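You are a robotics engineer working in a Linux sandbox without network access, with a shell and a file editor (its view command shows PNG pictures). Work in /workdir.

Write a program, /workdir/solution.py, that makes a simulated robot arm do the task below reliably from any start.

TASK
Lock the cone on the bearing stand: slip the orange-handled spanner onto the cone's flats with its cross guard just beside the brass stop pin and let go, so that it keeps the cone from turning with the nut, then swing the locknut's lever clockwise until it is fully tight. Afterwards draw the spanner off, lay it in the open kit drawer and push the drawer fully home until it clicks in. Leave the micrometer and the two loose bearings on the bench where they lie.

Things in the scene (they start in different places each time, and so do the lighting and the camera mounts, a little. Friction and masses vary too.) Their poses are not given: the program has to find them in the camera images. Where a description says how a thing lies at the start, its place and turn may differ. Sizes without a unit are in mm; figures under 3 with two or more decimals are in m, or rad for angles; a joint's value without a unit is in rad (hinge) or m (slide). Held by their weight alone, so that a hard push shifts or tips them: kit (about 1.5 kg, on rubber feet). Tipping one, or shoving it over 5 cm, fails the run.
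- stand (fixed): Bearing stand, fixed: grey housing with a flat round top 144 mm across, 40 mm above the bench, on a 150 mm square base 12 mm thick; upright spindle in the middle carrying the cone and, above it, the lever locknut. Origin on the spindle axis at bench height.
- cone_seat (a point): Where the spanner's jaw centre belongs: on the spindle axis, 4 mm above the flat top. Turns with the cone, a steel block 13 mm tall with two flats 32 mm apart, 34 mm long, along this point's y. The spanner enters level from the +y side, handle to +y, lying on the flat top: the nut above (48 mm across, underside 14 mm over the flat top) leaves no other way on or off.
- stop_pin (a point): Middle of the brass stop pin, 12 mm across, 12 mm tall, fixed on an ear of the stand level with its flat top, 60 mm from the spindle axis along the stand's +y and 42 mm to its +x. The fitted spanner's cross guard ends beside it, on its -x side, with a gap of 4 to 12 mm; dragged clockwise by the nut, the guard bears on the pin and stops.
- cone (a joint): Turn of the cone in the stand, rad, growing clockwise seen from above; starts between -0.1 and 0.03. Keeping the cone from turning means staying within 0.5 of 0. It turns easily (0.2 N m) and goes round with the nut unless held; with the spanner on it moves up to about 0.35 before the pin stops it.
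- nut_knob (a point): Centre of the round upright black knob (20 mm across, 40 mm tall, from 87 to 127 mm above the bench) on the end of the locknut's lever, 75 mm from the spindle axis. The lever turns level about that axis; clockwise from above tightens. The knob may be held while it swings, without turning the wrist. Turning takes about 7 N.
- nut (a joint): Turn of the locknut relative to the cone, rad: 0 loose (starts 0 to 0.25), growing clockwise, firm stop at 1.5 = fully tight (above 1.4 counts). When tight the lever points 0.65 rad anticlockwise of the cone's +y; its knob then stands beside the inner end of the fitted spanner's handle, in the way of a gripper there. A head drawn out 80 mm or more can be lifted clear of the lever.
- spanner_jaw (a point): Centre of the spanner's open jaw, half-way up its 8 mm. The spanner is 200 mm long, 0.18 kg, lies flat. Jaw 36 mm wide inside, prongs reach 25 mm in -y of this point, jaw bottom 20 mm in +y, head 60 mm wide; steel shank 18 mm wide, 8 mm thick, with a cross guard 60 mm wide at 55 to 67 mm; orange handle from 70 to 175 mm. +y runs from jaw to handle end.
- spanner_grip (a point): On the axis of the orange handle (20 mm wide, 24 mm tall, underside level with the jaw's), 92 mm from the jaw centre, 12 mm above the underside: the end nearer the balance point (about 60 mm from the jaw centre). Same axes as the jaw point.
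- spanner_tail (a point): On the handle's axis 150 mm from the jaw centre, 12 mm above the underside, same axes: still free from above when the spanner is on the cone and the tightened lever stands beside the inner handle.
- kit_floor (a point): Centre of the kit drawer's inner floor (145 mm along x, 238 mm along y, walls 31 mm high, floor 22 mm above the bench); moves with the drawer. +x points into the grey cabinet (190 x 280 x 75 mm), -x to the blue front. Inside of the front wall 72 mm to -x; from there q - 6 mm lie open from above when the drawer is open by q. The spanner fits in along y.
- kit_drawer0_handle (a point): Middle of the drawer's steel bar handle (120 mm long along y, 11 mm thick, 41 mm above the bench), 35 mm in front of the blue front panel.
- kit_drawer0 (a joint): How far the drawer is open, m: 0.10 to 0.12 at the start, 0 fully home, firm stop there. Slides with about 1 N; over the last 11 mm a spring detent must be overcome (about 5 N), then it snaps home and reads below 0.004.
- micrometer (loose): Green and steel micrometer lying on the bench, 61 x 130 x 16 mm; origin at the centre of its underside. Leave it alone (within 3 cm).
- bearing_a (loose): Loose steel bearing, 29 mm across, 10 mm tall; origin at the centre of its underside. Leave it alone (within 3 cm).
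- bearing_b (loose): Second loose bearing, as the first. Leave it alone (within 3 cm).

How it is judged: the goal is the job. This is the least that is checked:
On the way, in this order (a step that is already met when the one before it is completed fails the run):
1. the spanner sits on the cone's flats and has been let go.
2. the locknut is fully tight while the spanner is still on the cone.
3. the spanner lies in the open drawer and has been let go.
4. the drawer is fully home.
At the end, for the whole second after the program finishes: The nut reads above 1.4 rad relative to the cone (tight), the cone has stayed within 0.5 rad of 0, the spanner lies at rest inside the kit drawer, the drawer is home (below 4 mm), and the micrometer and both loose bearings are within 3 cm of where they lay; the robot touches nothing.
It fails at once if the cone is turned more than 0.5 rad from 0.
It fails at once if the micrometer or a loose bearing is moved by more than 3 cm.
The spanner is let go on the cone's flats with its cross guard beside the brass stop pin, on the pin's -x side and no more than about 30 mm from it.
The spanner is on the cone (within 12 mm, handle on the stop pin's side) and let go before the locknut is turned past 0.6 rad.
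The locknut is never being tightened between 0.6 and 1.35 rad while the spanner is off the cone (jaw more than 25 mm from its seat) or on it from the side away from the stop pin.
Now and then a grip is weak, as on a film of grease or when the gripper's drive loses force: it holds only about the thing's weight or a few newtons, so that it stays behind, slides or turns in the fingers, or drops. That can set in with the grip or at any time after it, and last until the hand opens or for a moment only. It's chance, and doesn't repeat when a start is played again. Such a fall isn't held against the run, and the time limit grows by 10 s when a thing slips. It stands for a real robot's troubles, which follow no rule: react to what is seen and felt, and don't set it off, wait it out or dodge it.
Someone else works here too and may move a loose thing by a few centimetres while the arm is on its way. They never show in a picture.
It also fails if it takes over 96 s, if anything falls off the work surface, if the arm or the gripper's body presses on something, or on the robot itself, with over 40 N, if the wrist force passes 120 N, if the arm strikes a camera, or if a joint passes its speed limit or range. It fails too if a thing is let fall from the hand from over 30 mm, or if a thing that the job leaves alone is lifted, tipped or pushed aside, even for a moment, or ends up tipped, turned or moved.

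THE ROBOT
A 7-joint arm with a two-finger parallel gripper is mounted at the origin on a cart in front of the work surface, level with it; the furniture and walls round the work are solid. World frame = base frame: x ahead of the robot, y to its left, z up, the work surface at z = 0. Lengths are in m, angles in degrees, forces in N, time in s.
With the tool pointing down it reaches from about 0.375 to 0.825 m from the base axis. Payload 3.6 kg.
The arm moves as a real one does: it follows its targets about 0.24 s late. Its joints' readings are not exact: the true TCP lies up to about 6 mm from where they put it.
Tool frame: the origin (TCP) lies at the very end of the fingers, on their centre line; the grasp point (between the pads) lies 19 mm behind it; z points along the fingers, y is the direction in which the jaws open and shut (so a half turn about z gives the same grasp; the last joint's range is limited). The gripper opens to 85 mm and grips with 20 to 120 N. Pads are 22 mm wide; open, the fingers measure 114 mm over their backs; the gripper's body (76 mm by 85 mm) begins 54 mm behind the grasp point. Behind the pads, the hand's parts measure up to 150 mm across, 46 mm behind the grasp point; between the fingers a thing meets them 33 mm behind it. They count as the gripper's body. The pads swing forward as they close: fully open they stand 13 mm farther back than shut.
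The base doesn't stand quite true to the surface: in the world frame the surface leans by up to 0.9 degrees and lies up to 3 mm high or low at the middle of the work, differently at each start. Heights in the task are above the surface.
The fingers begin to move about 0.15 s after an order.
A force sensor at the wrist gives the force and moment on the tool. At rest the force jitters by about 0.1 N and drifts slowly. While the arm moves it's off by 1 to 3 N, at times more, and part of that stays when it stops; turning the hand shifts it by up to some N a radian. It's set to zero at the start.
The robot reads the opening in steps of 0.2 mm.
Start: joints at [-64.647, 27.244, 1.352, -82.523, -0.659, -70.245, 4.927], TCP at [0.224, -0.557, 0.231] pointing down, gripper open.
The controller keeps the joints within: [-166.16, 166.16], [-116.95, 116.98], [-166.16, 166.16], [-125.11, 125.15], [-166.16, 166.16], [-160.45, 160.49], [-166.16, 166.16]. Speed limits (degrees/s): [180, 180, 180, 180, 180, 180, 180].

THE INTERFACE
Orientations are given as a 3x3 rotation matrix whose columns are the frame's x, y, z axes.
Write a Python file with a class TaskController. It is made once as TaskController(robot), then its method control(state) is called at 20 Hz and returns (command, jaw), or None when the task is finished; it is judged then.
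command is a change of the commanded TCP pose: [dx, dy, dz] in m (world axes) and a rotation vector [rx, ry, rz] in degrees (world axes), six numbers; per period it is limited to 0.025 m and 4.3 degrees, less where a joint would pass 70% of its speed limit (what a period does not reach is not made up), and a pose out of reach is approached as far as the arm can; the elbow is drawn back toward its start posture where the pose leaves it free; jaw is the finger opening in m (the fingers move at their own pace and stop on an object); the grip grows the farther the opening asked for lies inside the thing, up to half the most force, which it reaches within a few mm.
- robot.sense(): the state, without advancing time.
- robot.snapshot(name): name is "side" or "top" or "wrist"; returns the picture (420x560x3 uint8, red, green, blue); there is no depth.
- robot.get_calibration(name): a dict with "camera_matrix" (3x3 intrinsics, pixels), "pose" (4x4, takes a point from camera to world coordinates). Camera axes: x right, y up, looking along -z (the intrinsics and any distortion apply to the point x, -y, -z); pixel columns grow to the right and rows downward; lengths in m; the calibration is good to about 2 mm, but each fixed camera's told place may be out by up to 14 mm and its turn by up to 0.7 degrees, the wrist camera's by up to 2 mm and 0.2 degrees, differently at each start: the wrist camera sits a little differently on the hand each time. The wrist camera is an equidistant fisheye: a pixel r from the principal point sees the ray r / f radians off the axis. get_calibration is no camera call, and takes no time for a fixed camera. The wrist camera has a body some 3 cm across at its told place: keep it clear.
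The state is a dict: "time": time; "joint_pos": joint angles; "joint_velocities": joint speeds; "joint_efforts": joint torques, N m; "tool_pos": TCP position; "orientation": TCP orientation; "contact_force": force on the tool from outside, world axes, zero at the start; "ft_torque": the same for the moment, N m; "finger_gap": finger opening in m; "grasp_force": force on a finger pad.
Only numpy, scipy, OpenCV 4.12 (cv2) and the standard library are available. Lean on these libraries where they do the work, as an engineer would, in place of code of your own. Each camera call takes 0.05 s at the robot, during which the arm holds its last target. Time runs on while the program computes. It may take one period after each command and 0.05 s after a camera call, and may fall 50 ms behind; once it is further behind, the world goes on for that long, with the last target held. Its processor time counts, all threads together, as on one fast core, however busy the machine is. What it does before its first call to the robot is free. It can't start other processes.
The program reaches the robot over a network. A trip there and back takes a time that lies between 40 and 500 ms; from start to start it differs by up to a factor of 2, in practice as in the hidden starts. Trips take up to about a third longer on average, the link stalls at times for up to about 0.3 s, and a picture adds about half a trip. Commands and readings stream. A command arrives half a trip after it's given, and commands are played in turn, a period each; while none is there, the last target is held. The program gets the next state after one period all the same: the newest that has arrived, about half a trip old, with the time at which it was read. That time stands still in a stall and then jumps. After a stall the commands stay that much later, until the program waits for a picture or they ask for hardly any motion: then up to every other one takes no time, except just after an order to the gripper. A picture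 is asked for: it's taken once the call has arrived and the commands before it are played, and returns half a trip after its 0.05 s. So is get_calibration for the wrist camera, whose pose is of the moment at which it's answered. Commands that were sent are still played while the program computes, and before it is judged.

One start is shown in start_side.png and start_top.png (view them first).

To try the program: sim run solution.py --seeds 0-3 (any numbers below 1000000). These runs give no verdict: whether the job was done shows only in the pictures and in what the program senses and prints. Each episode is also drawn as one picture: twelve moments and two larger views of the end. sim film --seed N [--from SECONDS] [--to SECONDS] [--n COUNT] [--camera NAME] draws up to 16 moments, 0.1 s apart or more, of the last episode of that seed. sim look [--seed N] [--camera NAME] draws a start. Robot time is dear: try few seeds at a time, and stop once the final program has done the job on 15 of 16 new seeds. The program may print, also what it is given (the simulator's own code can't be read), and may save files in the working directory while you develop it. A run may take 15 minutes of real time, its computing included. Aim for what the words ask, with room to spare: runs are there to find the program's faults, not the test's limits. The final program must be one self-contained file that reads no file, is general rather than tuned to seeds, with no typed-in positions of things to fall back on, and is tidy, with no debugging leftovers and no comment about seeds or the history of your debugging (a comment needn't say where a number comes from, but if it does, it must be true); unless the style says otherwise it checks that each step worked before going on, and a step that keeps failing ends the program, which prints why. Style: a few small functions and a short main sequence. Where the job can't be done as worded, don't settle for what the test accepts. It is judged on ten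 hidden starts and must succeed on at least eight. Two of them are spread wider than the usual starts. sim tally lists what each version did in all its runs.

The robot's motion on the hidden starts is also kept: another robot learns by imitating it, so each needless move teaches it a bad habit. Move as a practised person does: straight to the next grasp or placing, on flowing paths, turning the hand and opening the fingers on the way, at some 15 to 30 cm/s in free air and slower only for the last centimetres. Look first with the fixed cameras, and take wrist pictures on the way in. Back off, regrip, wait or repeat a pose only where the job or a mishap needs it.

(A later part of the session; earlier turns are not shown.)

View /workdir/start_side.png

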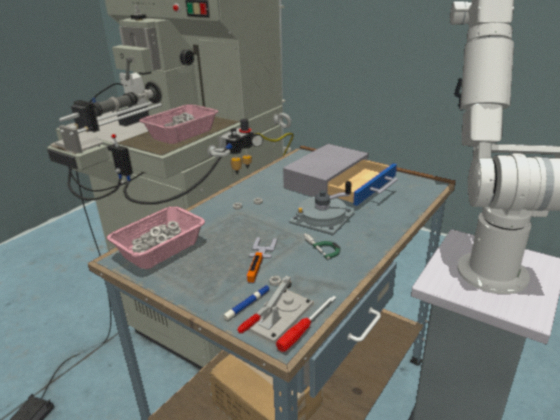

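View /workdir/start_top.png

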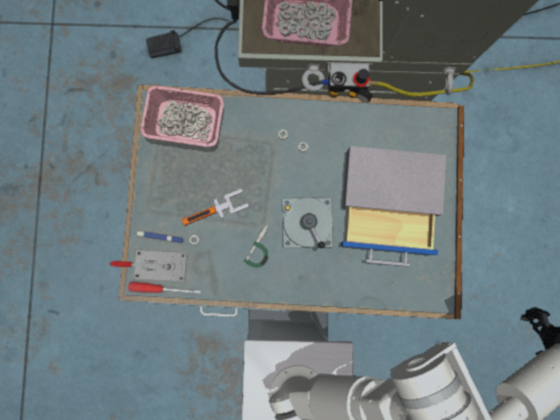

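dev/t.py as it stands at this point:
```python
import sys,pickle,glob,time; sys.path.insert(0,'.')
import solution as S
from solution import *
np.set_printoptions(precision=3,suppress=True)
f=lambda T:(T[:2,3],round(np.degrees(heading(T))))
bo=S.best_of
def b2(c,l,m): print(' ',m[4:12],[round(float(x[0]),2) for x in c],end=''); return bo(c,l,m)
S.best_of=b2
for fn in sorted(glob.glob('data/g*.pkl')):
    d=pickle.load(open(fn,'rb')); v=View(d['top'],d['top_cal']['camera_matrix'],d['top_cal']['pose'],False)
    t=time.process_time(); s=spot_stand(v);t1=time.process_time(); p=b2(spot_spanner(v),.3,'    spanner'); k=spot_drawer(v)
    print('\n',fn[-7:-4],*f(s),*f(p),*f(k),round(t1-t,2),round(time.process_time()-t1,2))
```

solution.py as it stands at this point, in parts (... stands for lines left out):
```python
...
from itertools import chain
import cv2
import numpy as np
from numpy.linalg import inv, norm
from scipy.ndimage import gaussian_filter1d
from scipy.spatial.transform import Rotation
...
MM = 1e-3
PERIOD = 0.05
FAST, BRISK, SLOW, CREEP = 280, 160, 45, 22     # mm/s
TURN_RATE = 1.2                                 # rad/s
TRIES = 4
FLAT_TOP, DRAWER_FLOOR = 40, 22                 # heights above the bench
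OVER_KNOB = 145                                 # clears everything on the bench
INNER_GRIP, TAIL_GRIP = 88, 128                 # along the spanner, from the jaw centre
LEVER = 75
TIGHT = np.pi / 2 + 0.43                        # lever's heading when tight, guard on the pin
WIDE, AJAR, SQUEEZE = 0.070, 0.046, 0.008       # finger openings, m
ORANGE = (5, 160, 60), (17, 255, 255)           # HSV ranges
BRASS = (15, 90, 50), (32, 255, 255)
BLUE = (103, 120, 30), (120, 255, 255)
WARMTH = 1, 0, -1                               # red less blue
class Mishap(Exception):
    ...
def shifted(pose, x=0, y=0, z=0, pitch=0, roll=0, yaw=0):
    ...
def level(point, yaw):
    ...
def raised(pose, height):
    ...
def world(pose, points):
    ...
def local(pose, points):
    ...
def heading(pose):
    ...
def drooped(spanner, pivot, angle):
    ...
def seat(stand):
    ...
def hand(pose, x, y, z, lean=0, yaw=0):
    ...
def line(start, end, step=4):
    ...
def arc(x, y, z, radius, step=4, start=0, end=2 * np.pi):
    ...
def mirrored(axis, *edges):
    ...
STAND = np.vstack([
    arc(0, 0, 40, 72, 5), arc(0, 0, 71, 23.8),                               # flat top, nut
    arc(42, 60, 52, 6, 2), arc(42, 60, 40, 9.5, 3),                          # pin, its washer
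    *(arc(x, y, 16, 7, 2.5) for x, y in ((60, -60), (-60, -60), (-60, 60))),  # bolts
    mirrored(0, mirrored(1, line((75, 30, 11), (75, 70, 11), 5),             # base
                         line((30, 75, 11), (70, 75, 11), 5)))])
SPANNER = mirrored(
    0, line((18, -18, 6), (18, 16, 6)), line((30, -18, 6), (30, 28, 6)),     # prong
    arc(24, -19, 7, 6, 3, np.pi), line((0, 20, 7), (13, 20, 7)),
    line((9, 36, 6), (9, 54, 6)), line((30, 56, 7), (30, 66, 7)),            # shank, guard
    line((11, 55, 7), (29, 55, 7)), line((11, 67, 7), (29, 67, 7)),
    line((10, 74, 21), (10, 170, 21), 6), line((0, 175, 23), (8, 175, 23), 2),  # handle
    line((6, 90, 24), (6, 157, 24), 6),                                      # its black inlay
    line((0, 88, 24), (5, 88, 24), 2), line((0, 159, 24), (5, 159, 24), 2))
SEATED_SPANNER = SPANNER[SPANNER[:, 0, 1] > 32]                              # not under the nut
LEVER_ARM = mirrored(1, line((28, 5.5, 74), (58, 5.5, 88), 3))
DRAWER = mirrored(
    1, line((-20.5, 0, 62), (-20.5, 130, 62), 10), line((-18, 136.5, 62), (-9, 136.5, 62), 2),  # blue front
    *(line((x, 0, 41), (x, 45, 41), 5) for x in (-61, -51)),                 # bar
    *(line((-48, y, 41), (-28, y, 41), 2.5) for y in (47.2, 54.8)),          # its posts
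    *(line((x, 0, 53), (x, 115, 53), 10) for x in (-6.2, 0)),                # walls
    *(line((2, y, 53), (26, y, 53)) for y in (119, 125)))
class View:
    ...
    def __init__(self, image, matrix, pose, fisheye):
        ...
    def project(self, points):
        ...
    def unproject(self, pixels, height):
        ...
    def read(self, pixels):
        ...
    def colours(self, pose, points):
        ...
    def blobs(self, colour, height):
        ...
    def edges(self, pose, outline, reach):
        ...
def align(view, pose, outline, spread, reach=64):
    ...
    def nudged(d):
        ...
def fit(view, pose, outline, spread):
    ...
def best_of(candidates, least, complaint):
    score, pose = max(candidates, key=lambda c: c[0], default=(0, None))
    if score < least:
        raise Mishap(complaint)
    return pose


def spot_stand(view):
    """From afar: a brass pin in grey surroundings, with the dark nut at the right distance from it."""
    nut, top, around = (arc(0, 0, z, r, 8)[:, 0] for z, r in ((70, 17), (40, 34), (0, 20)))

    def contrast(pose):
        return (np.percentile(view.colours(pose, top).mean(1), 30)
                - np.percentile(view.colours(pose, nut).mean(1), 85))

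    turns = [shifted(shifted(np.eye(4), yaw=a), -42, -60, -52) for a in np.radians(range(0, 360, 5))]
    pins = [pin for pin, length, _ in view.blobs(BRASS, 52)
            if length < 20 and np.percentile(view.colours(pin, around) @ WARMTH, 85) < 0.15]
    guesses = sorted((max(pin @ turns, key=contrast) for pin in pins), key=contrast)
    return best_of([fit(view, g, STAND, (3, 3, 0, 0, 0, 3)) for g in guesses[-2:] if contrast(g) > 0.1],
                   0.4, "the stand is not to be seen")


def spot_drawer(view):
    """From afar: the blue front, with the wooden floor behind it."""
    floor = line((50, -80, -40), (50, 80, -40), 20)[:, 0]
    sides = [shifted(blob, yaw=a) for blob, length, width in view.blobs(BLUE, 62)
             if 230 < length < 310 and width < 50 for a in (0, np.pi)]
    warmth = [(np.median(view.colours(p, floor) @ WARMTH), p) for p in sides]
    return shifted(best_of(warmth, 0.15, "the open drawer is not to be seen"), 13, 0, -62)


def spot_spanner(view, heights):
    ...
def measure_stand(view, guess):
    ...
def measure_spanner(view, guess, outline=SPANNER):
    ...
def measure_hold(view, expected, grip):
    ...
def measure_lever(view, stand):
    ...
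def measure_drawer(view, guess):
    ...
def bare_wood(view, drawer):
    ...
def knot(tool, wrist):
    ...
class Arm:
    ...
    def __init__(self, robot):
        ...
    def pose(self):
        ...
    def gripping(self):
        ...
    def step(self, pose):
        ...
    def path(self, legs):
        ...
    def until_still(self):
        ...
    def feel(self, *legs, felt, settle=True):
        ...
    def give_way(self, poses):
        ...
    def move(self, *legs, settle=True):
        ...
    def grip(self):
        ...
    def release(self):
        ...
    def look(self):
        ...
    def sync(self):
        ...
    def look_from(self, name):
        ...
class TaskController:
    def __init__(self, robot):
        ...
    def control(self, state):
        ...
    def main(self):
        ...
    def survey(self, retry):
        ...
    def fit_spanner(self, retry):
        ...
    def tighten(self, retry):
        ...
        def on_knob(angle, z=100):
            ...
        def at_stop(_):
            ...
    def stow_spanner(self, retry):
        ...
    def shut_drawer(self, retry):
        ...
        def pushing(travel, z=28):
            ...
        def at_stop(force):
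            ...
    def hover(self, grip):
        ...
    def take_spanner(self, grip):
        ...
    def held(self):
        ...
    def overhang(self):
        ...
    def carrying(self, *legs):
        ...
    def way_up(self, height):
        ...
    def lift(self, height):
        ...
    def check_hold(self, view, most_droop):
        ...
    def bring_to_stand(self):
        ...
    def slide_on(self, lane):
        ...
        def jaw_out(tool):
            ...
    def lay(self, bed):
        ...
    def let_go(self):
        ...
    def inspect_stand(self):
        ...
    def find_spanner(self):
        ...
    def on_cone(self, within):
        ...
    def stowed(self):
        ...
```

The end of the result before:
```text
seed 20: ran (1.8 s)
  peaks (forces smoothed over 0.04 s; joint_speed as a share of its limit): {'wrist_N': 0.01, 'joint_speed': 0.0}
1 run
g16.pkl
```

```bash
cd /workdir && cat > dev/s.py <<'E'
import sys,pickle,glob; sys.path.insert(0,'.')
from solution import *
np.set_printoptions(precision=3,suppress=True)
tiles=[]
for fn in sorted(glob.glob('data/g*.pkl')):
    d=pickle.load(open(fn,'rb')); view=View(d['top'],d['top_cal']['camera_matrix'],d['top_cal']['pose'],False)
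    nut, top, around = (arc(0, 0, z, r, 8)[:, 0] for z, r in ((70, 17), (40, 34), (0, 20)))
    def contrast(pose):
        return (np.percentile(view.colours(pose, top).mean(1), 30)- np.percentile(view.colours(pose, nut).mean(1), 85))
    turns = [shifted(shifted(np.eye(4), yaw=a), -42, -60, -52) for a in np.radians(range(0, 360, 5))]
    pins = [pin for pin, length, _ in view.blobs(BRASS, 52) if length < 20 and np.percentile(view.colours(pin, around) @ WARMTH, 85) < 0.15]
    g=sorted((max(pin @ turns, key=contrast) for pin in pins), key=contrast)
    print(fn,len(pins),[(x[:2,3],round(np.degrees(heading(x))),round(float(contrast(x)),2),round(float(fit(view,x,STAND,(3,3,0,0,0,3))[0]),2)) for x in g[-2:]])
im=d['top'][180:270,230:330,::-1]; cv2.imwrite('pics/a.png',cv2.resize(im,None,fx=8,fy=8,interpolation=cv2.INTER_CUBIC))
print(view.hsv[207:216,252:261].transpose(2,0,1))
E
python3 dev/s.py
```

View /workdir/pics/a.png

```text
data/g00.pkl 3 [(array([ 0.609, -0.54 ]), 43, -0.0, 0.16), (array([0.581, 0.071]), -15, 0.51, 0.6)]
data/g01.pkl 2 [(array([0.622, 0.367]), -142, 0.0, 0.35), (array([0.575, 0.002]), -7, 0.48, 0.56)]
data/g02.pkl 3 [(array([0.517, 0.367]), -159, 0.03, 0.35), (array([0.56 , 0.056]), 14, 0.33, 0.55)]
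data/g03.pkl 2 [(array([0.637, 0.288]), -160, 0.01, 0.36), (array([ 0.529, -0.051]), 4, 0.56, 0.62)]
data/g04.pkl 1 [(array([0.532, 0.003]), -12, 0.58, 0.59)]
data/g05.pkl 2 [(array([ 0.261, -0.281]), 49, -0.0, 0.23), (array([0.497, 0.027]), -6, 0.51, 0.57)]
data/g06.pkl 1 [(array([0.661, 0.016]), -3, 0.48, 0.63)]
data/g07.pkl 3 [(array([0.583, 0.238]), 22, 0.01, 0.33), (array([ 0.524, -0.001]), -6, 0.6, 0.63)]
data/g08.pkl 1 [(array([0.631, 0.143]), 13, 0.5, 0.6)]
data/g09.pkl 1 [(array([0.629, 0.018]), 10, 0.56, 0.62)]
data/g10.pkl 1 [(array([ 0.603, -0.032]), -7, 0.33, 0.51)]
data/g11.pkl 2 [(array([0.445, 0.187]), 26, 0.11, 0.33), (array([ 0.605, -0.006]), -10, 0.42, 0.54)]
data/g12.pkl 3 [(array([0.402, 0.3  ]), -92, -0.0, 0.29), (array([0.662, 0.039]), -9, 0.62, 0.69)]
data/g13.pkl 1 [(array([0.68 , 0.038]), -6, 0.41, 0.59)]
data/g14.pkl 1 [(array([ 0.592, -0.028]), 19, 0.48, 0.58)]
data/g15.pkl 2 [(array([0.589, 0.314]), 35, 0.01, 0.3), (array([0.583, 0.013]), -10, 0.42, 0.53)]
data/g16.pkl 1 [(array([0.565, 0.045]), 59, -0.0, 0.29)]
[[[107 107 102 106 102  99 106 105 108]
  [103 110 100  75  23  60 101 105 105]
  [107 103  23  18  18  19  17 103 107]
  [103   0  17  19  20  20  19  18 107]
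  [103  60  18  20  20  19  19  20 108]
  [108 105  18  19  19  19  18  30 105]
  [105 106  90  18  18  17  16 101 103]
  [103 108 106  94  90 108 109 108 105]
  [101 102 105 104 104 105 105 104 104]]

 [[ 34  25  31  29  25  33  30  24  28]
  [ 28  32  28   5  10   3  20  28  27]
  [ 28  27  28  92 120 108  44  16  27]
  [ 29   0 109 162 173 160 104  11  26]
  [ 26   8 126 175 182 173 125  20  22]
  [ 29  23  66 156 172 168 112   2  26]
  [ 29  28   8  66 106 100  33  23  27]
  [ 29  31  26  17   5  11  22  28  28]
  [ 30  31  31  28  25  26  30  30  30]]

 [[ 68  71  83  97 101 102  94  84  90]
  [ 64  71  82  94 102 101 104 108 115]
  [ 64  65  73 105 134 130 110 114 130]
  [ 62  57  89 137 168 164 135 117 136]
  [ 69  65  95 149 179 180 143 117 137]
  [ 87  87  89 134 168 168 134 114 136]
  [ 88 101  94 105 127 128 115 124 133]
  [ 79 100 108 108 109 116 127 137 129]
  [ 67  81  98 119 133 137 135 128 109]]]
```

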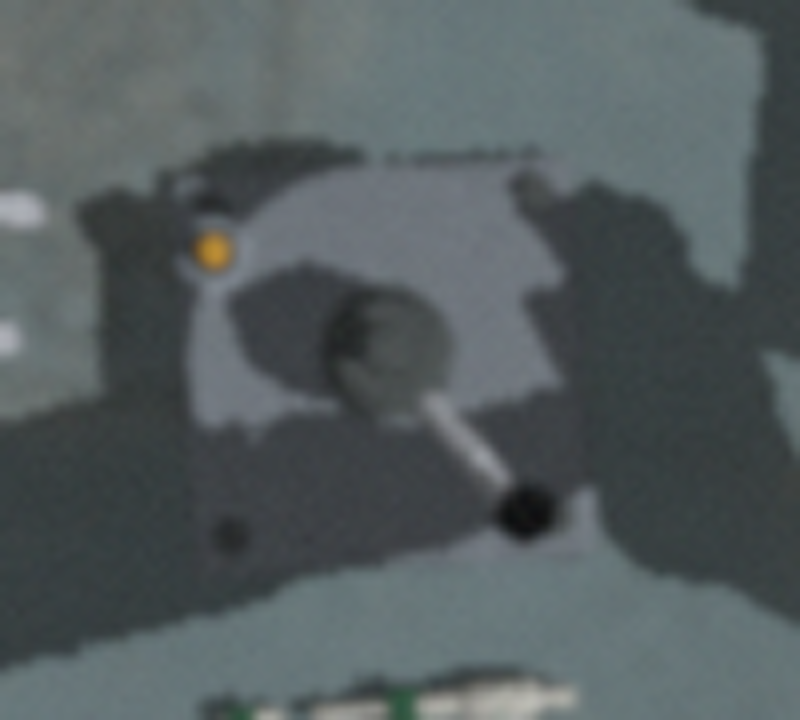

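```bash
cd /workdir && mkdir -p tops && time for s in $(seq 200 279); do p=$(sim look --seed $s --camera top | sed 's/picture: //'); mv $p tops/$s.png; done; ls tops | wc -l; python3 -c "
import cv2,glob,numpy as np
F=sorted(glob.glob('tops/*.png')); I=[cv2.imread(f)[80:330,100:480] for f in F[:30]]
cv2.imwrite('pics/a.png',np.vstack([np.hstack(I[i:i+5]) for i in range(0,30,5)]))"
```

View /workdir/pics/a.png

```text
80

real	10m59.164s
user	0m5.791s
sys	0m2.699s
```

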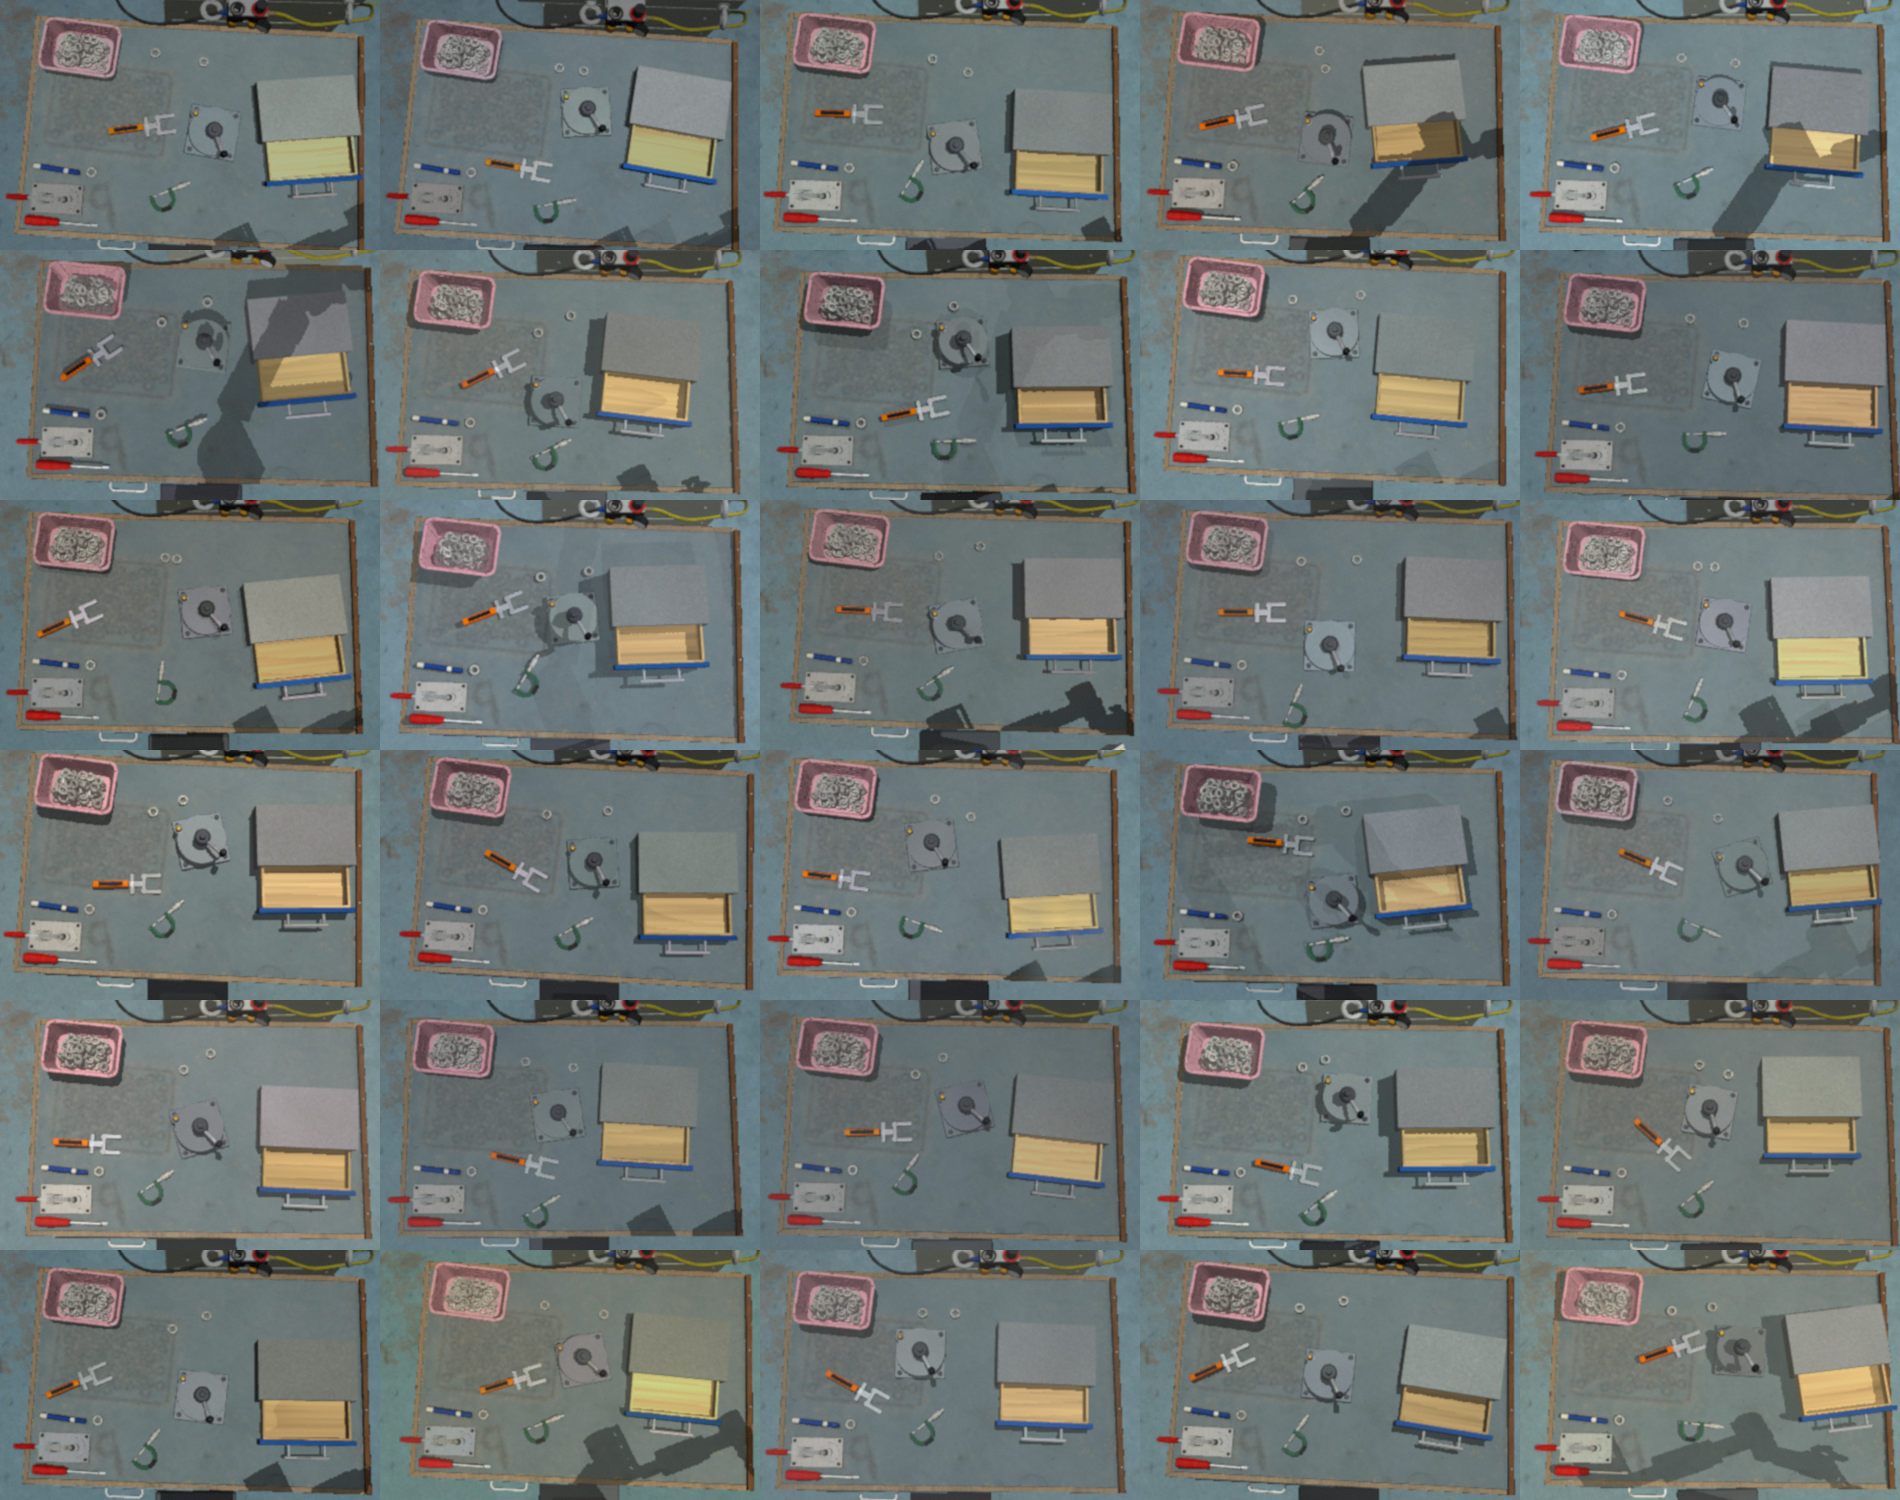

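```bash
cd /workdir && cat > dev/s.py <<'E'
import sys,pickle,glob,time; sys.path.insert(0,'.')
from solution import *
np.set_printoptions(precision=3,suppress=True,linewidth=200)
def views():
    for fn in sorted(glob.glob('data/g*.pkl')):
        d=pickle.load(open(fn,'rb')); yield fn[-7:-4],View(d['top'],d['top_cal']['camera_matrix'],d['top_cal']['pose'],False)
    d=pickle.load(open('data/g00.pkl','rb'))
    for fn in sorted(glob.glob('tops/*.png')):
        yield fn[-7:-4],View(np.ascontiguousarray(cv2.imread(fn)[...,::-1]),d['top_cal']['camera_matrix'],d['top_cal']['pose'],False)
if __name__=='__main__':
  for n,view in views():
    try: old=spot_stand(view); old='%.0f'%np.degrees(heading(old))
    except Mishap: old='FAIL'
    around=arc(0,0,0,20,8)[:,0]
    turns = [shifted(shifted(np.eye(4), yaw=a), -42, -60, -52) for a in np.radians(range(0, 360, 4))]
    pins = [pin for pin, length, _ in view.blobs(BRASS, 52) if length < 20 and np.percentile(view.colours(pin, around) @ WARMTH, 85) < 0.15]
    G=[p@t for p in pins for t in turns]
    t0=time.process_time()
    rim=np.vstack([arc(0,0,71,23.8,8),arc(0,0,40,72,16)])
    knob=arc(0,0,120,75,4,TIGHT+1,TIGHT+2.2)[:,0]
    e=np.array([view.edges(g,rim,3)[0].max(1) for g in G]); en,et=e[:,:19].mean(1),e[:,19:].mean(1)
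    k=np.array([view.colours(g,knob).mean(1).min() for g in G])
    sc=en+et+np.clip(4.2-k,0,.7)
    i=sc.argmax(); far=np.array([norm(g[:2,3]-G[i][:2,3])>.025 for g in G]); j=np.where(far,sc,0).argmax()
    print(n,old,len(pins),'%.0f'%np.degrees(heading(G[i])),np.array([en[i],et[i],k[i],sc[i]]),np.array([en[j],et[j],k[j],sc[j]]),'%.2f'%fit(view,G[i],STAND,(3,3,0,0,0,3))[0],'%.2f'%fit(view,G[j],STAND,(3,3,0,0,0,3))[0],'%.2f'%(time.process_time()-t0))
E
python3 dev/s.py
```

```text
g00 -14 3 -15 [0.803 0.484 3.755 1.732] [0.596 0.214 4.566 0.81 ] 0.60 0.55 0.50
g01 -13 2 -12 [0.773 0.509 3.752 1.73 ] [0.321 0.417 4.26  0.737] 0.57 0.40 0.45
g02 15 3 17 [0.675 0.48  3.468 1.855] [0.429 0.225 4.031 0.823] 0.56 0.30 0.52
g03 4 2 1 [0.823 0.463 3.551 1.934] [0.448 0.227 4.286 0.675] 0.62 0.36 0.43
g04 -14 1 -12 [0.819 0.495 3.591 1.923] [0.401 0.224 4.876 0.625] 0.59 0.30 0.39
g05 -6 2 -7 [0.817 0.488 3.743 1.762] [0.302 0.289 4.908 0.591] 0.58 0.28 0.46
g06 -2 1 -5 [0.784 0.548 4.002 1.53 ] [0.344 0.283 4.806 0.627] 0.62 0.29 0.37
g07 -7 3 -7 [0.832 0.571 3.398 2.103] [0.201 0.169 3.541 1.029] 0.63 0.59 0.57
g08 10 1 10 [0.822 0.559 3.67  1.91 ] [0.504 0.237 4.501 0.741] 0.59 0.32 0.37
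g09 10 1 10 [0.806 0.611 3.548 2.069] [0.344 0.279 3.779 1.044] 0.62 0.61 0.34
g10 -10 1 -10 [0.738 0.44  3.916 1.462] [0.353 0.161 4.924 0.514] 0.51 0.29 0.34
g11 -15 2 -14 [0.766 0.444 3.541 1.869] [0.649 0.167 4.661 0.816] 0.54 0.33 0.42
g12 -9 3 -13 [0.832 0.545 3.608 1.969] [0.505 0.193 4.863 0.698] 0.69 0.31 0.50
g13 -6 1 -7 [0.786 0.476 4.022 1.44 ] [0.309 0.248 4.828 0.556] 0.59 0.27 0.35
g14 12 1 13 [0.763 0.502 3.571 1.894] [0.254 0.215 4.936 0.469] 0.58 0.25 0.36
g15 -15 2 -14 [0.773 0.441 4.147 1.268] [0.488 0.179 4.911 0.666] 0.53 0.30 0.44
g16 FAIL 1 2 [0.664 0.556 3.403 1.92 ] [0.419 0.295 4.445 0.714] 0.60 0.36 0.35
200 -10 2 -10 [0.808 0.475 3.301 1.983] [0.568 0.438 4.004 1.202] 0.54 0.46 0.43
201 2 1 2 [0.803 0.585 3.401 2.088] [0.354 0.233 4.829 0.587] 0.59 0.28 0.36
202 7 2 10 [0.728 0.557 3.539 1.946] [0.402 0.52  4.418 0.923] 0.61 0.46 0.42
203 -7 1 -11 [0.572 0.507 3.592 1.686] [0.446 0.201 4.628 0.647] 0.53 0.31 0.37
204 -7 1 -6 [0.806 0.462 3.523 1.945] [0.427 0.15  4.905 0.577] 0.57 0.27 0.36
205 -8 2 -6 [0.758 0.465 3.464 1.923] [0.312 0.392 4.412 0.704] 0.58 0.39 0.41
206 -4 1 -2 [0.656 0.383 3.97  1.268] [0.343 0.307 4.761 0.651] 0.47 0.40 0.37
207 1 1 4 [0.736 0.568 2.978 2.004] [0.482 0.419 4.084 1.017] 0.59 0.37 0.37
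208 2 2 -2 [0.772 0.481 3.481 1.952] [0.515 0.191 4.857 0.707] 0.55 0.31 0.44
209 -13 1 -14 [0.791 0.584 3.8   1.775] [0.365 0.264 4.684 0.628] 0.65 0.29 0.32
210 6 2 6 [0.835 0.508 3.327 2.044] [0.459 0.381 4.803 0.84 ] 0.59 0.49 0.44
211 6 1 6 [0.8   0.621 3.457 2.12 ] [0.421 0.312 4.564 0.732] 0.62 0.32 0.37
212 10 2 10 [0.632 0.507 4.034 1.304] [0.512 0.279 3.949 1.041] 0.54 0.42 0.50
213 -2 2 -5 [0.791 0.488 3.984 1.495] [0.54  0.104 4.75  0.644] 0.64 0.31 0.50
214 -9 3 -6 [0.781 0.445 4.077 1.348] [0.478 0.182 4.869 0.661] 0.59 0.31 0.40
215 11 2 10 [0.784 0.628 3.373 2.112] [0.469 0.292 4.896 0.761] 0.66 0.36 0.42
216 3 1 1 [0.773 0.423 3.361 1.896] [0.304 0.212 4.008 0.708] 0.55 0.52 0.35
217 7 2 2 [0.756 0.421 3.729 1.648] [0.759 0.393 4.224 1.152] 0.52 0.45 0.42
218 5 1 6 [0.773 0.559 3.501 2.03 ] [0.258 0.291 4.743 0.549] 0.59 0.39 0.33
219 18 3 16 [0.717 0.44  3.829 1.529] [0.52  0.174 4.816 0.694] 0.50 0.31 0.53
220 15 1 18 [0.706 0.473 4.044 1.336] [0.369 0.243 4.913 0.611] 0.53 0.28 0.33
221 8 1 6 [0.778 0.365 4.015 1.328] [0.171 0.211 4.754 0.382] 0.49 0.25 0.35
222 12 3 14 [0.749 0.391 3.87  1.47 ] [0.517 0.167 4.723 0.684] 0.50 0.27 0.50
223 -5 2 -2 [0.75  0.518 3.403 1.967] [0.604 0.353 4.392 0.957] 0.58 0.38 0.40
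224 -11 1 -11 [0.75  0.575 4.003 1.521] [0.349 0.257 4.764 0.605] 0.58 0.30 0.34
225 -7 3 -6 [0.825 0.429 3.713 1.742] [0.352 0.404 3.8   1.156] 0.57 0.46 0.50
226 10 1 10 [0.761 0.442 3.96  1.442] [0.199 0.253 4.779 0.452] 0.51 0.27 0.37
227 -2 1 -2 [0.76  0.565 3.99  1.535] [0.293 0.257 4.763 0.549] 0.61 0.28 0.35
228 -7 1 -6 [0.723 0.592 3.828 1.686] [0.376 0.273 4.798 0.649] 0.58 0.30 0.38
229 -4 3 -6 [0.682 0.453 3.756 1.579] [0.57  0.249 4.823 0.819] 0.55 0.38 0.50
230 17 4 18 [0.821 0.552 3.759 1.815] [0.391 0.5   4.449 0.891] 0.63 0.45 0.58
231 -1 1 -1 [0.696 0.53  4.074 1.352] [0.395 0.235 4.904 0.63 ] 0.57 0.28 0.36
232 -8 3 -8 [0.823 0.407 3.851 1.579] [0.317 0.488 4.29  0.805] 0.56 0.44 0.51
233 0 2 2 [0.748 0.659 3.439 2.108] [0.32  0.408 3.942 0.986] 0.62 0.41 0.45
234 FAIL 1 -6 [0.701 0.453 3.422 1.854] [0.313 0.271 4.385 0.584] 0.60 0.30 0.36
235 -13 1 -14 [0.753 0.457 3.87  1.54 ] [0.289 0.17  4.536 0.459] 0.51 0.26 0.38
236 10 1 10 [0.793 0.55  3.608 1.935] [0.351 0.233 4.969 0.584] 0.55 0.28 0.41
237 10 2 10 [0.772 0.469 3.355 1.941] [0.245 0.522 4.342 0.767] 0.56 0.51 0.41
238 4 1 6 [0.834 0.378 3.488 1.912] [0.206 0.196 3.757 0.845] 0.56 0.55 0.34
239 -3 1 -4 [0.762 0.573 3.442 2.035] [0.389 0.215 4.959 0.604] 0.59 0.33 0.37
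240 -1 3 2 [0.813 0.502 3.482 2.015] [0.543 0.468 4.078 1.133] 0.62 0.47 0.54
241 -3 2 -2 [0.789 0.583 3.348 2.072] [0.61  0.153 4.716 0.764] 0.59 0.33 0.43
242 -9 2 -12 [0.718 0.398 3.667 1.648] [0.398 0.273 4.89  0.671] 0.50 0.32 0.44
243 13 1 14 [0.831 0.641 3.513 2.159] [0.387 0.255 4.874 0.642] 0.62 0.31 0.35
244 5 2 6 [0.735 0.565 3.793 1.707] [0.417 0.492 4.478 0.91 ] 0.57 0.46 0.42
245 -10 2 -6 [0.745 0.5   4.127 1.318] [0.482 0.101 4.88  0.584] 0.54 0.27 0.49
246 7 2 7 [0.813 0.541 3.751 1.802] [0.391 0.507 4.374 0.897] 0.61 0.45 0.41
247 3 1 3 [0.78  0.496 3.415 1.977] [0.295 0.28  4.805 0.575] 0.57 0.54 0.39
248 9 2 10 [0.748 0.573 3.889 1.632] [0.358 0.335 4.45  0.694] 0.59 0.39 0.42
249 -12 2 -10 [0.745 0.378 3.994 1.329] [0.481 0.191 4.864 0.671] 0.46 0.29 0.45
250 -6 1 -7 [0.75  0.451 3.627 1.774] [0.36  0.206 4.799 0.566] 0.52 0.27 0.41
251 -3 2 -0 [0.826 0.392 3.359 1.918] [0.489 0.116 4.819 0.606] 0.56 0.27 0.43
252 3 1 4 [0.789 0.561 3.338 2.05 ] [0.347 0.293 3.539 1.301] 0.59 0.56 0.36
253 7 1 6 [0.709 0.361 3.937 1.333] [0.205 0.229 4.811 0.434] 0.49 0.26 0.33
254 -9 1 -10 [0.771 0.607 3.947 1.631] [0.331 0.278 4.854 0.609] 0.64 0.29 0.37
255 4 1 2 [0.797 0.588 3.183 2.085] [0.442 0.26  4.928 0.702] 0.62 0.32 0.41
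256 1 1 1 [0.817 0.412 3.795 1.634] [0.194 0.207 4.866 0.401] 0.57 0.24 0.35
257 16 1 17 [0.77  0.543 3.608 1.904] [0.417 0.233 4.913 0.65 ] 0.63 0.32 0.35
258 -13 1 -12 [0.784 0.501 3.61  1.874] [0.374 0.291 4.456 0.664] 0.60 0.31 0.35
259 7 1 8 [0.755 0.562 3.54  1.978] [0.378 0.246 4.942 0.623] 0.57 0.30 0.37
260 -13 2 -14 [0.827 0.548 3.59  1.986] [0.509 0.191 4.835 0.7  ] 0.64 0.31 0.50
261 -9 4 -10 [0.727 0.535 4.229 1.262] [0.492 0.152 4.976 0.644] 0.54 0.30 0.58
262 11 2 10 [0.784 0.562 3.787 1.759] [0.377 0.267 4.096 0.747] 0.61 0.34 0.42
263 3 2 2 [0.839 0.525 3.538 2.026] [0.482 0.194 4.853 0.676] 0.62 0.32 0.41
264 -15 1 -14 [0.781 0.623 4.026 1.578] [0.251 0.304 4.835 0.555] 0.64 0.30 0.37
265 9 2 10 [0.799 0.449 3.459 1.948] [0.481 0.201 4.795 0.683] 0.55 0.32 0.43
266 -5 2 -6 [0.804 0.452 3.983 1.472] [0.439 0.128 4.883 0.567] 0.50 0.26 0.26
267 -14 1 -15 [0.73  0.55  3.188 1.981] [0.234 0.269 3.805 0.898] 0.62 0.62 0.34
268 1 2 2 [0.805 0.423 3.445 1.928] [0.663 0.389 4.39  1.052] 0.50 0.49 0.43
269 13 1 14 [0.678 0.529 3.538 1.869] [0.374 0.272 4.905 0.646] 0.59 0.34 0.37
270 -7 1 -7 [0.795 0.586 3.262 2.081] [0.248 0.29  3.992 0.745] 0.61 0.36 0.36
271 -5 1 -4 [0.774 0.591 3.738 1.827] [0.386 0.292 4.62  0.678] 0.63 0.34 0.36
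272 8 1 6 [0.726 0.441 3.733 1.634] [0.371 0.223 4.741 0.594] 0.54 0.27 0.36
273 12 3 10 [0.766 0.57  4.078 1.458] [0.488 0.29  4.961 0.778] 0.64 0.37 0.46
274 10 1 9 [0.729 0.455 4.016 1.368] [0.398 0.188 4.908 0.586] 0.51 0.26 0.39
275 -11 2 -14 [0.745 0.412 4.025 1.332] [0.445 0.288 4.814 0.733] 0.51 0.35 0.44
276 12 1 10 [0.772 0.575 3.368 2.047] [0.54  0.254 4.682 0.794] 0.61 0.33 0.36
277 -15 1 -15 [0.791 0.329 3.911 1.409] [0.2   0.197 4.76  0.397] 0.45 0.24 0.35
278 5 2 5 [0.795 0.435 3.23  1.929] [0.665 0.198 4.603 0.863] 0.55 0.35 0.45
279 -7 2 -10 [0.69  0.519 3.382 1.908] [0.396 0.28  4.411 0.676] 0.55 0.30 0.49
```

```bash
cd /workdir && python3 - <<'E'
s=open('solution.py').read()
a=s.index('def spot_stand'); b=s.index('def spot_drawer')
s=s[:a]+'''def spot_stand(view):
    """From afar: a brass pin in grey surroundings, with nut, flat top and black knob in their places."""
    turns = [shifted(shifted(np.eye(4), yaw=a), -42, -60, -52) for a in np.radians(range(0, 360, 4))]
    rims = np.vstack([arc(0, 0, 71, 23.8, 6), arc(0, 0, 40, 72, 18)])
    knobs = arc(0, 0, 120, LEVER, 4, TIGHT + 0.8, TIGHT + 2.2)[:, 0]
    rims, knobs = (np.array([world(turn, points) / MM for turn in turns]) for points in (rims, knobs))
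    around, guesses = arc(0, 0, 0, 20, 8)[:, 0], []
    for pin, length, _ in view.blobs(BRASS, 52):
        if length < 20 and np.percentile(view.colours(pin, around) @ WARMTH, 85) < 0.15:
            edges = view.edges(pin, rims.reshape(-1, 2, 3), 3)[0].max(1).reshape(len(turns), -1).mean(1)
            shade = view.colours(pin, knobs).mean(2)
            guesses += zip(edges + 0.4 * np.minimum(np.median(shade) - shade.min(1), 0.7), pin @ turns)
    return fit(view, best_of(guesses, 0.6, "the stand is not to be seen"), STAND, (3, 3, 0, 0, 0, 3))[1]


'''+s[b:]
open('solution.py','w').write(s)
E
cat > dev/t.py <<'E'
import sys,time; sys.path.insert(0,'.'); sys.path.insert(0,'dev')
import solution as S
from solution import *
from s import views
bo=S.best_of; last={}
def b2(c,l,m):
    c=list(c); last['c']=c; return bo(c,l,m)
S.best_of=b2
T=[]
for n,v in views():
    t=time.process_time(); o=n
    try:
        s=spot_stand(v); c=last['c']; sc,p=max(c,key=lambda x:x[0]); o+=' stand %.2f/%.2f %4.0f'%(sc,max(x[0] for x in c if norm(x[1][:2,3]-p[:2,3])>.025),np.degrees(heading(s)))
        c=spot_spanner(v,[0]); p=c[0][1]; o+=' span %s %4.0f'%([round(float(x[0]),2) for x in c][:3],np.degrees(heading(p)))
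        g=world(p,(0,88,0)); o+=' j7 %.0f r %.2f'%(np.degrees(np.arctan2(g[1],g[0])-heading(p))+90,norm(g[:2]))
        k=spot_drawer(v); o+=' drawer %s %.0f'%([round(float(x[0]),2) for x in last['c']],np.degrees(heading(k)))
    except Exception as e: o+=' FAIL '+str(e)
    print(o,'%.2f'%(time.process_time()-t))
E
python3 dev/t.py
```

```text
g00 stand 0.92/0.66  -14 span [0.83, 0.45]    7 j7 110 r 0.69 drawer [-0.15, 0.48] -8 0.34
g01 stand 0.91/0.62  -12 span [0.81, 0.45]    1 j7 115 r 0.70 drawer [0.51, -0.12] 2 0.29
g02 stand 0.86/0.62   15 span [0.79, 0.47]  -16 j7 137 r 0.59 drawer [0.55, -0.06] 3 0.36
g03 stand 0.94/0.57    4 span [0.82, 0.54]  -25 j7 135 r 0.67 drawer [0.49, -0.14] 1 0.30
g04 stand 0.92/0.49  -14 span [0.81, 0.45]   16 j7 95 r 0.64 drawer [0.35, -0.14] 3 0.30
g05 stand 0.93/0.54   -7 span [0.82, 0.45]   16 j7 91 r 0.66 drawer [0.35, -0.09] 6 0.32
g06 stand 0.98/0.54   -2 span [0.8, 0.46]   -3 j7 113 r 0.56 drawer [0.42, -0.12] 7 0.27
g07 stand 0.98/0.51   -7 span [0.81, 0.45]  -15 j7 127 r 0.63 drawer [-0.15, 0.4] -2 0.35
g08 stand 0.97/0.55    9 span [0.82, 0.47]  -20 j7 136 r 0.54 drawer [-0.06, 0.41] -6 0.14
g09 stand 0.98/0.59   10 span [0.83, 0.46]    4 j7 115 r 0.63 drawer [0.41, -0.1] 4 0.24
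g10 stand 0.88/0.34  -10 span [0.8, 0.46]   -4 j7 119 r 0.56 drawer [0.49, -0.1] 3 0.27
g11 stand 0.88/0.58  -13 span [0.85, 0.53]   -3 j7 116 r 0.49 drawer [-0.14, 0.49] -4 0.32
g12 stand 1.03/0.49   -9 span [0.84, 0.51]   20 j7 91 r 0.53 drawer [-0.17, 0.45] -5 0.33
g13 stand 0.91/0.46   -6 span [0.83, 0.45]   -1 j7 117 r 0.65 drawer [-0.15, 0.45] -2 0.31
g14 stand 0.90/0.36   12 span [0.82, 0.51]   -6 j7 131 r 0.67 drawer [0.48, -0.12] 3 0.28
g15 stand 0.90/0.45  -15 span [0.81, 0.44]    7 j7 111 r 0.68 drawer [0.41, -0.11] 6 0.30
g16 stand 0.89/0.54    3 span [0.84, 0.47]  -11 j7 129 r 0.62 drawer [-0.11, 0.46] -7 0.30
200 stand 0.92/0.79  -10 span [0.8, 0.46]    7 j7 104 r 0.61 drawer [0.29, -0.1] 4 0.30
201 stand 0.97/0.32    2 span [0.82, 0.51]  -10 j7 126 r 0.51 drawer [-0.18, 0.32] -10 0.29
202 stand 0.93/0.64    6 span [0.81, 0.5]   -2 j7 122 r 0.72 drawer [-0.14, 0.47] -3 0.30
203 stand 0.85/0.43   -8 span [0.83, 0.5]   13 j7 108 r 0.69 drawer [0.55, -0.1] 4 0.29
204 stand 0.92/0.37   -8 span [0.83, 0.47]   14 j7 106 r 0.65 drawer [-0.18, 0.45] -6 0.31
205 stand 0.89/0.56   -9 span [0.84, 0.54]   34 j7 87 r 0.72 drawer [0.5, -0.14] 5 0.32
206 stand 0.80/0.52   -6 span [0.8, 0.47]   27 j7 90 r 0.66 drawer [-0.09, 0.53] -7 0.23
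207 stand 0.93/0.73    2 span [0.84, 0.52]   12 j7 99 r 0.50 drawer [0.52, -0.12] 0 0.29
208 stand 0.94/0.49    1 span [0.8, 0.47]   -4 j7 121 r 0.66 drawer [-0.14, 0.48] -6 0.37
209 stand 0.96/0.38  -14 span [0.83, 0.5]    7 j7 116 r 0.65 drawer [-0.09, 0.48] -4 0.28
210 stand 0.94/0.48    6 span [0.85, 0.54]   25 j7 101 r 0.73 drawer [0.52, -0.05] 5 0.31
211 stand 1.00/0.54    6 span [0.81, 0.49]   21 j7 94 r 0.68 drawer [0.48, -0.17] 2 0.27
212 stand 0.84/0.61   10 span [0.75, 0.46]   -3 j7 119 r 0.70 drawer [-0.1, 0.48] -1 0.31
213 stand 0.97/0.47   -2 span [0.82, 0.43]    0 j7 116 r 0.69 drawer [-0.12, 0.51] -3 0.34
214 stand 0.90/0.38   -9 span [0.42, 0.39]  166 j7 -49 r 0.68 drawer [0.39, -0.09] 0 0.34
215 stand 0.98/0.62   11 span [0.81, 0.47]    1 j7 114 r 0.61 drawer [-0.09, 0.53] -0 0.28
216 stand 0.88/0.55    3 span [0.83, 0.46]  -30 j7 141 r 0.65 drawer [-0.13, 0.52] -1 0.30
217 stand 0.89/0.78    7 span [0.81, 0.48]   -8 j7 133 r 0.70 FAIL the open drawer is not to be seen 0.32
218 stand 0.95/0.46    5 span [0.82, 0.53]   -6 j7 113 r 0.71 drawer [0.45, -0.16] 6 0.29
219 stand 0.86/0.52   18 span [0.81, 0.45]  -24 j7 136 r 0.67 drawer [0.5, -0.08] 4 0.34
220 stand 0.87/0.53   16 span [0.83, 0.47]   -3 j7 128 r 0.65 drawer [-0.01, 0.55] -3 0.28
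221 stand 0.85/0.30    8 FAIL list index out of range 0.17
222 stand 0.86/0.38   12 span [0.81, 0.44]    1 j7 116 r 0.63 drawer [-0.12, 0.44] -7 0.37
223 stand 0.92/0.67   -5 span [0.8, 0.53]  -13 j7 126 r 0.49 drawer [-0.11, 0.49] -0 0.34
224 stand 0.95/0.51  -11 span [0.79, 0.43]  -41 j7 153 r 0.58 drawer [-0.03, 0.52] -1 0.29
225 stand 0.90/0.66   -7 span [0.81, 0.53]   23 j7 103 r 0.68 drawer [-0.09, 0.56] -1 0.35
226 stand 0.88/0.26   11 span [0.81, 0.54]   17 j7 96 r 0.61 drawer [-0.02, 0.54] -6 0.31
227 stand 0.94/0.43   -2 span [0.82, 0.43]  -29 j7 152 r 0.65 drawer [-0.08, 0.49] -3 0.29
228 stand 0.94/0.48   -6 span [0.83, 0.55]   25 j7 98 r 0.72 drawer [-0.09, 0.52] -9 0.29
229 stand 0.85/0.50   -4 span [0.8, 0.46]   19 j7 86 r 0.68 drawer [0.58, -0.04] 7 0.33
230 stand 0.97/0.62   17 span [0.83, 0.45]   -0 j7 115 r 0.69 drawer [-0.12, 0.52] -2 0.37
231 stand 0.89/0.31   -1 span [0.75, 0.49]  -23 j7 146 r 0.67 drawer [-0.09, 0.44] -5 0.31
232 stand 0.89/0.63   -8 span [0.83, 0.46]  -15 j7 135 r 0.65 drawer [-0.15, 0.38] -0 0.34
233 stand 0.99/0.67    0 span [0.84, 0.52]    5 j7 109 r 0.59 drawer [-0.1, 0.52] -0 0.29
234 stand 0.86/0.51   -4 span [0.84, 0.55]   29 j7 94 r 0.70 drawer [0.44, -0.16] 2 0.29
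235 stand 0.88/0.35  -14 span [0.78, 0.44]  -15 j7 127 r 0.69 drawer [-0.08, 0.53] -7 0.30
236 stand 0.95/0.43   10 span [0.83, 0.53]   25 j7 96 r 0.69 drawer [-0.14, 0.51] -4 0.32
237 stand 0.90/0.62    9 span [0.82, 0.45]   -6 j7 126 r 0.70 drawer [-0.15, 0.51] -5 0.30
238 stand 0.89/0.49    4 span [0.85, 0.47]  -13 j7 134 r 0.55 drawer [0.51, -0.1] 3 0.26
239 stand 0.95/0.40   -3 span [0.82, 0.45]   -4 j7 114 r 0.68 drawer [-0.14, 0.46] -3 0.29
240 stand 0.94/0.66   -0 span [0.81, 0.45]    7 j7 102 r 0.70 drawer [0.45, -0.17] 3 0.37
241 stand 0.96/0.49   -3 span [0.82, 0.49]   -7 j7 122 r 0.58 drawer [0.55, -0.05] 4 0.33
242 stand 0.87/0.51   -9 span [0.81, 0.44]    7 j7 112 r 0.64 drawer [0.44, -0.14] 3 0.31
243 stand 0.99/0.49   13 FAIL list index out of range 0.18
244 stand 0.93/0.66    5 span [0.85, 0.45]    9 j7 96 r 0.65 drawer [0.53, -0.11] 2 0.31
245 stand 0.90/0.44  -10 FAIL list index out of range 0.23
246 stand 0.96/0.62    7 span [0.83, 0.48]    8 j7 118 r 0.67 drawer [-0.14, 0.53] -8 0.34
247 stand 0.92/0.37    3 span [0.76, 0.46]  -19 j7 141 r 0.63 drawer [0.55, -0.13] 4 0.29
248 stand 0.94/0.51   10 span [0.8, 0.45]  -18 j7 140 r 0.58 drawer [-0.15, 0.41] -7 0.30
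249 stand 0.84/0.44  -12 FAIL list index out of range 0.20
250 stand 0.88/0.43   -6 span [0.8, 0.46]  -27 j7 141 r 0.53 drawer [0.53, -0.12] 2 0.33
251 stand 0.89/0.43   -3 span [0.83, 0.45]  -20 j7 130 r 0.60 drawer [-0.14, 0.42] -9 0.34
252 stand 0.96/0.60    3 span [0.84, 0.46]   -4 j7 115 r 0.64 drawer [0.46, -0.15] 5 0.29
253 stand 0.84/0.46    7 span [0.79, 0.45]   15 j7 100 r 0.73 drawer [0.34, -0.1] 2 0.25
254 stand 0.97/0.46   -9 span [0.84, 0.44]   -9 j7 124 r 0.66 drawer [-0.09, 0.51] -7 0.28
255 stand 0.97/0.48    4 span [0.83, 0.48]   -3 j7 122 r 0.61 drawer [-0.18, 0.37] -4 0.34
256 stand 0.89/0.22    1 span [0.81, 0.47]   33 j7 89 r 0.71 drawer [0.5, -0.11] 7 0.30
257 stand 0.93/0.57   15 span [0.82, 0.53]   -8 j7 121 r 0.71 drawer [-0.1, 0.48] -0 0.28
258 stand 0.92/0.49  -12 span [0.84, 0.55]   39 j7 79 r 0.70 drawer [-0.19, 0.46] -10 0.26
259 stand 0.93/0.52    8 span [0.84, 0.45]  -30 j7 147 r 0.64 drawer [0.51, -0.09] 5 0.24
260 stand 0.98/0.49  -13 span [0.82, 0.45]  -29 j7 143 r 0.53 drawer [-0.19, 0.5] -6 0.27
261 stand 0.91/0.47   -9 FAIL list index out of range 0.23
262 stand 0.95/0.60   11 span [0.82, 0.45]  -22 j7 143 r 0.60 drawer [0.45, -0.11] 2 0.28
263 stand 0.94/0.46    3 span [0.84, 0.45]  -26 j7 140 r 0.58 drawer [0.59, -0.04] 3 0.27
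264 stand 0.99/0.49  -15 span [0.83, 0.51]   17 j7 109 r 0.71 drawer [-0.18, 0.46] -5 0.24
265 stand 0.90/0.38    9 span [0.83, 0.45]  -18 j7 131 r 0.61 drawer [-0.19, 0.2] -5 0.27
266 stand 0.90/0.38   -5 span [0.78, 0.45]  -21 j7 140 r 0.70 drawer [0.45, -0.17] 1 0.28
267 stand 0.92/0.60  -14 span [0.84, 0.46]   -9 j7 124 r 0.65 drawer [0.5, -0.09] 1 0.25
268 stand 0.89/0.72    1 span [0.84, 0.45]  -26 j7 136 r 0.64 drawer [-0.16, 0.49] -9 0.27
269 stand 0.88/0.52   12 span [0.81, 0.47]    9 j7 111 r 0.65 drawer [0.48, -0.15] 5 0.24
270 stand 0.97/0.54   -8 span [0.83, 0.46]   -5 j7 120 r 0.61 drawer [-0.17, 0.39] -8 0.26
271 stand 0.96/0.43   -5 span [0.82, 0.55]   21 j7 95 r 0.59 drawer [-0.13, 0.55] -5 0.24
272 stand 0.86/0.34    8 span [0.78, 0.51]   23 j7 107 r 0.70 drawer [0.47, -0.12] 0 0.25
273 stand 0.95/0.54   12 span [0.81, 0.54]   23 j7 97 r 0.64 drawer [0.45, -0.14] 3 0.31
274 stand 0.87/0.37   11 FAIL list index out of range 0.17
275 stand 0.87/0.45  -11 span [0.78, 0.55]   19 j7 103 r 0.62 drawer [0.37, -0.14] 3 0.26
276 stand 0.95/0.50   11 span [0.82, 0.48]   23 j7 91 r 0.67 drawer [0.53, -0.11] 1 0.25
277 stand 0.83/0.22  -14 span [0.82, 0.44]   -8 j7 122 r 0.69 drawer [-0.09, 0.48] -1 0.25
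278 stand 0.90/0.55    5 span [0.83, 0.45]  -14 j7 123 r 0.64 drawer [0.47, -0.18] 1 0.28
279 stand 0.89/0.52   -8 span [0.81, 0.47]  -20 j7 137 r 0.57 drawer [-0.21, 0.44] -3 0.27
```

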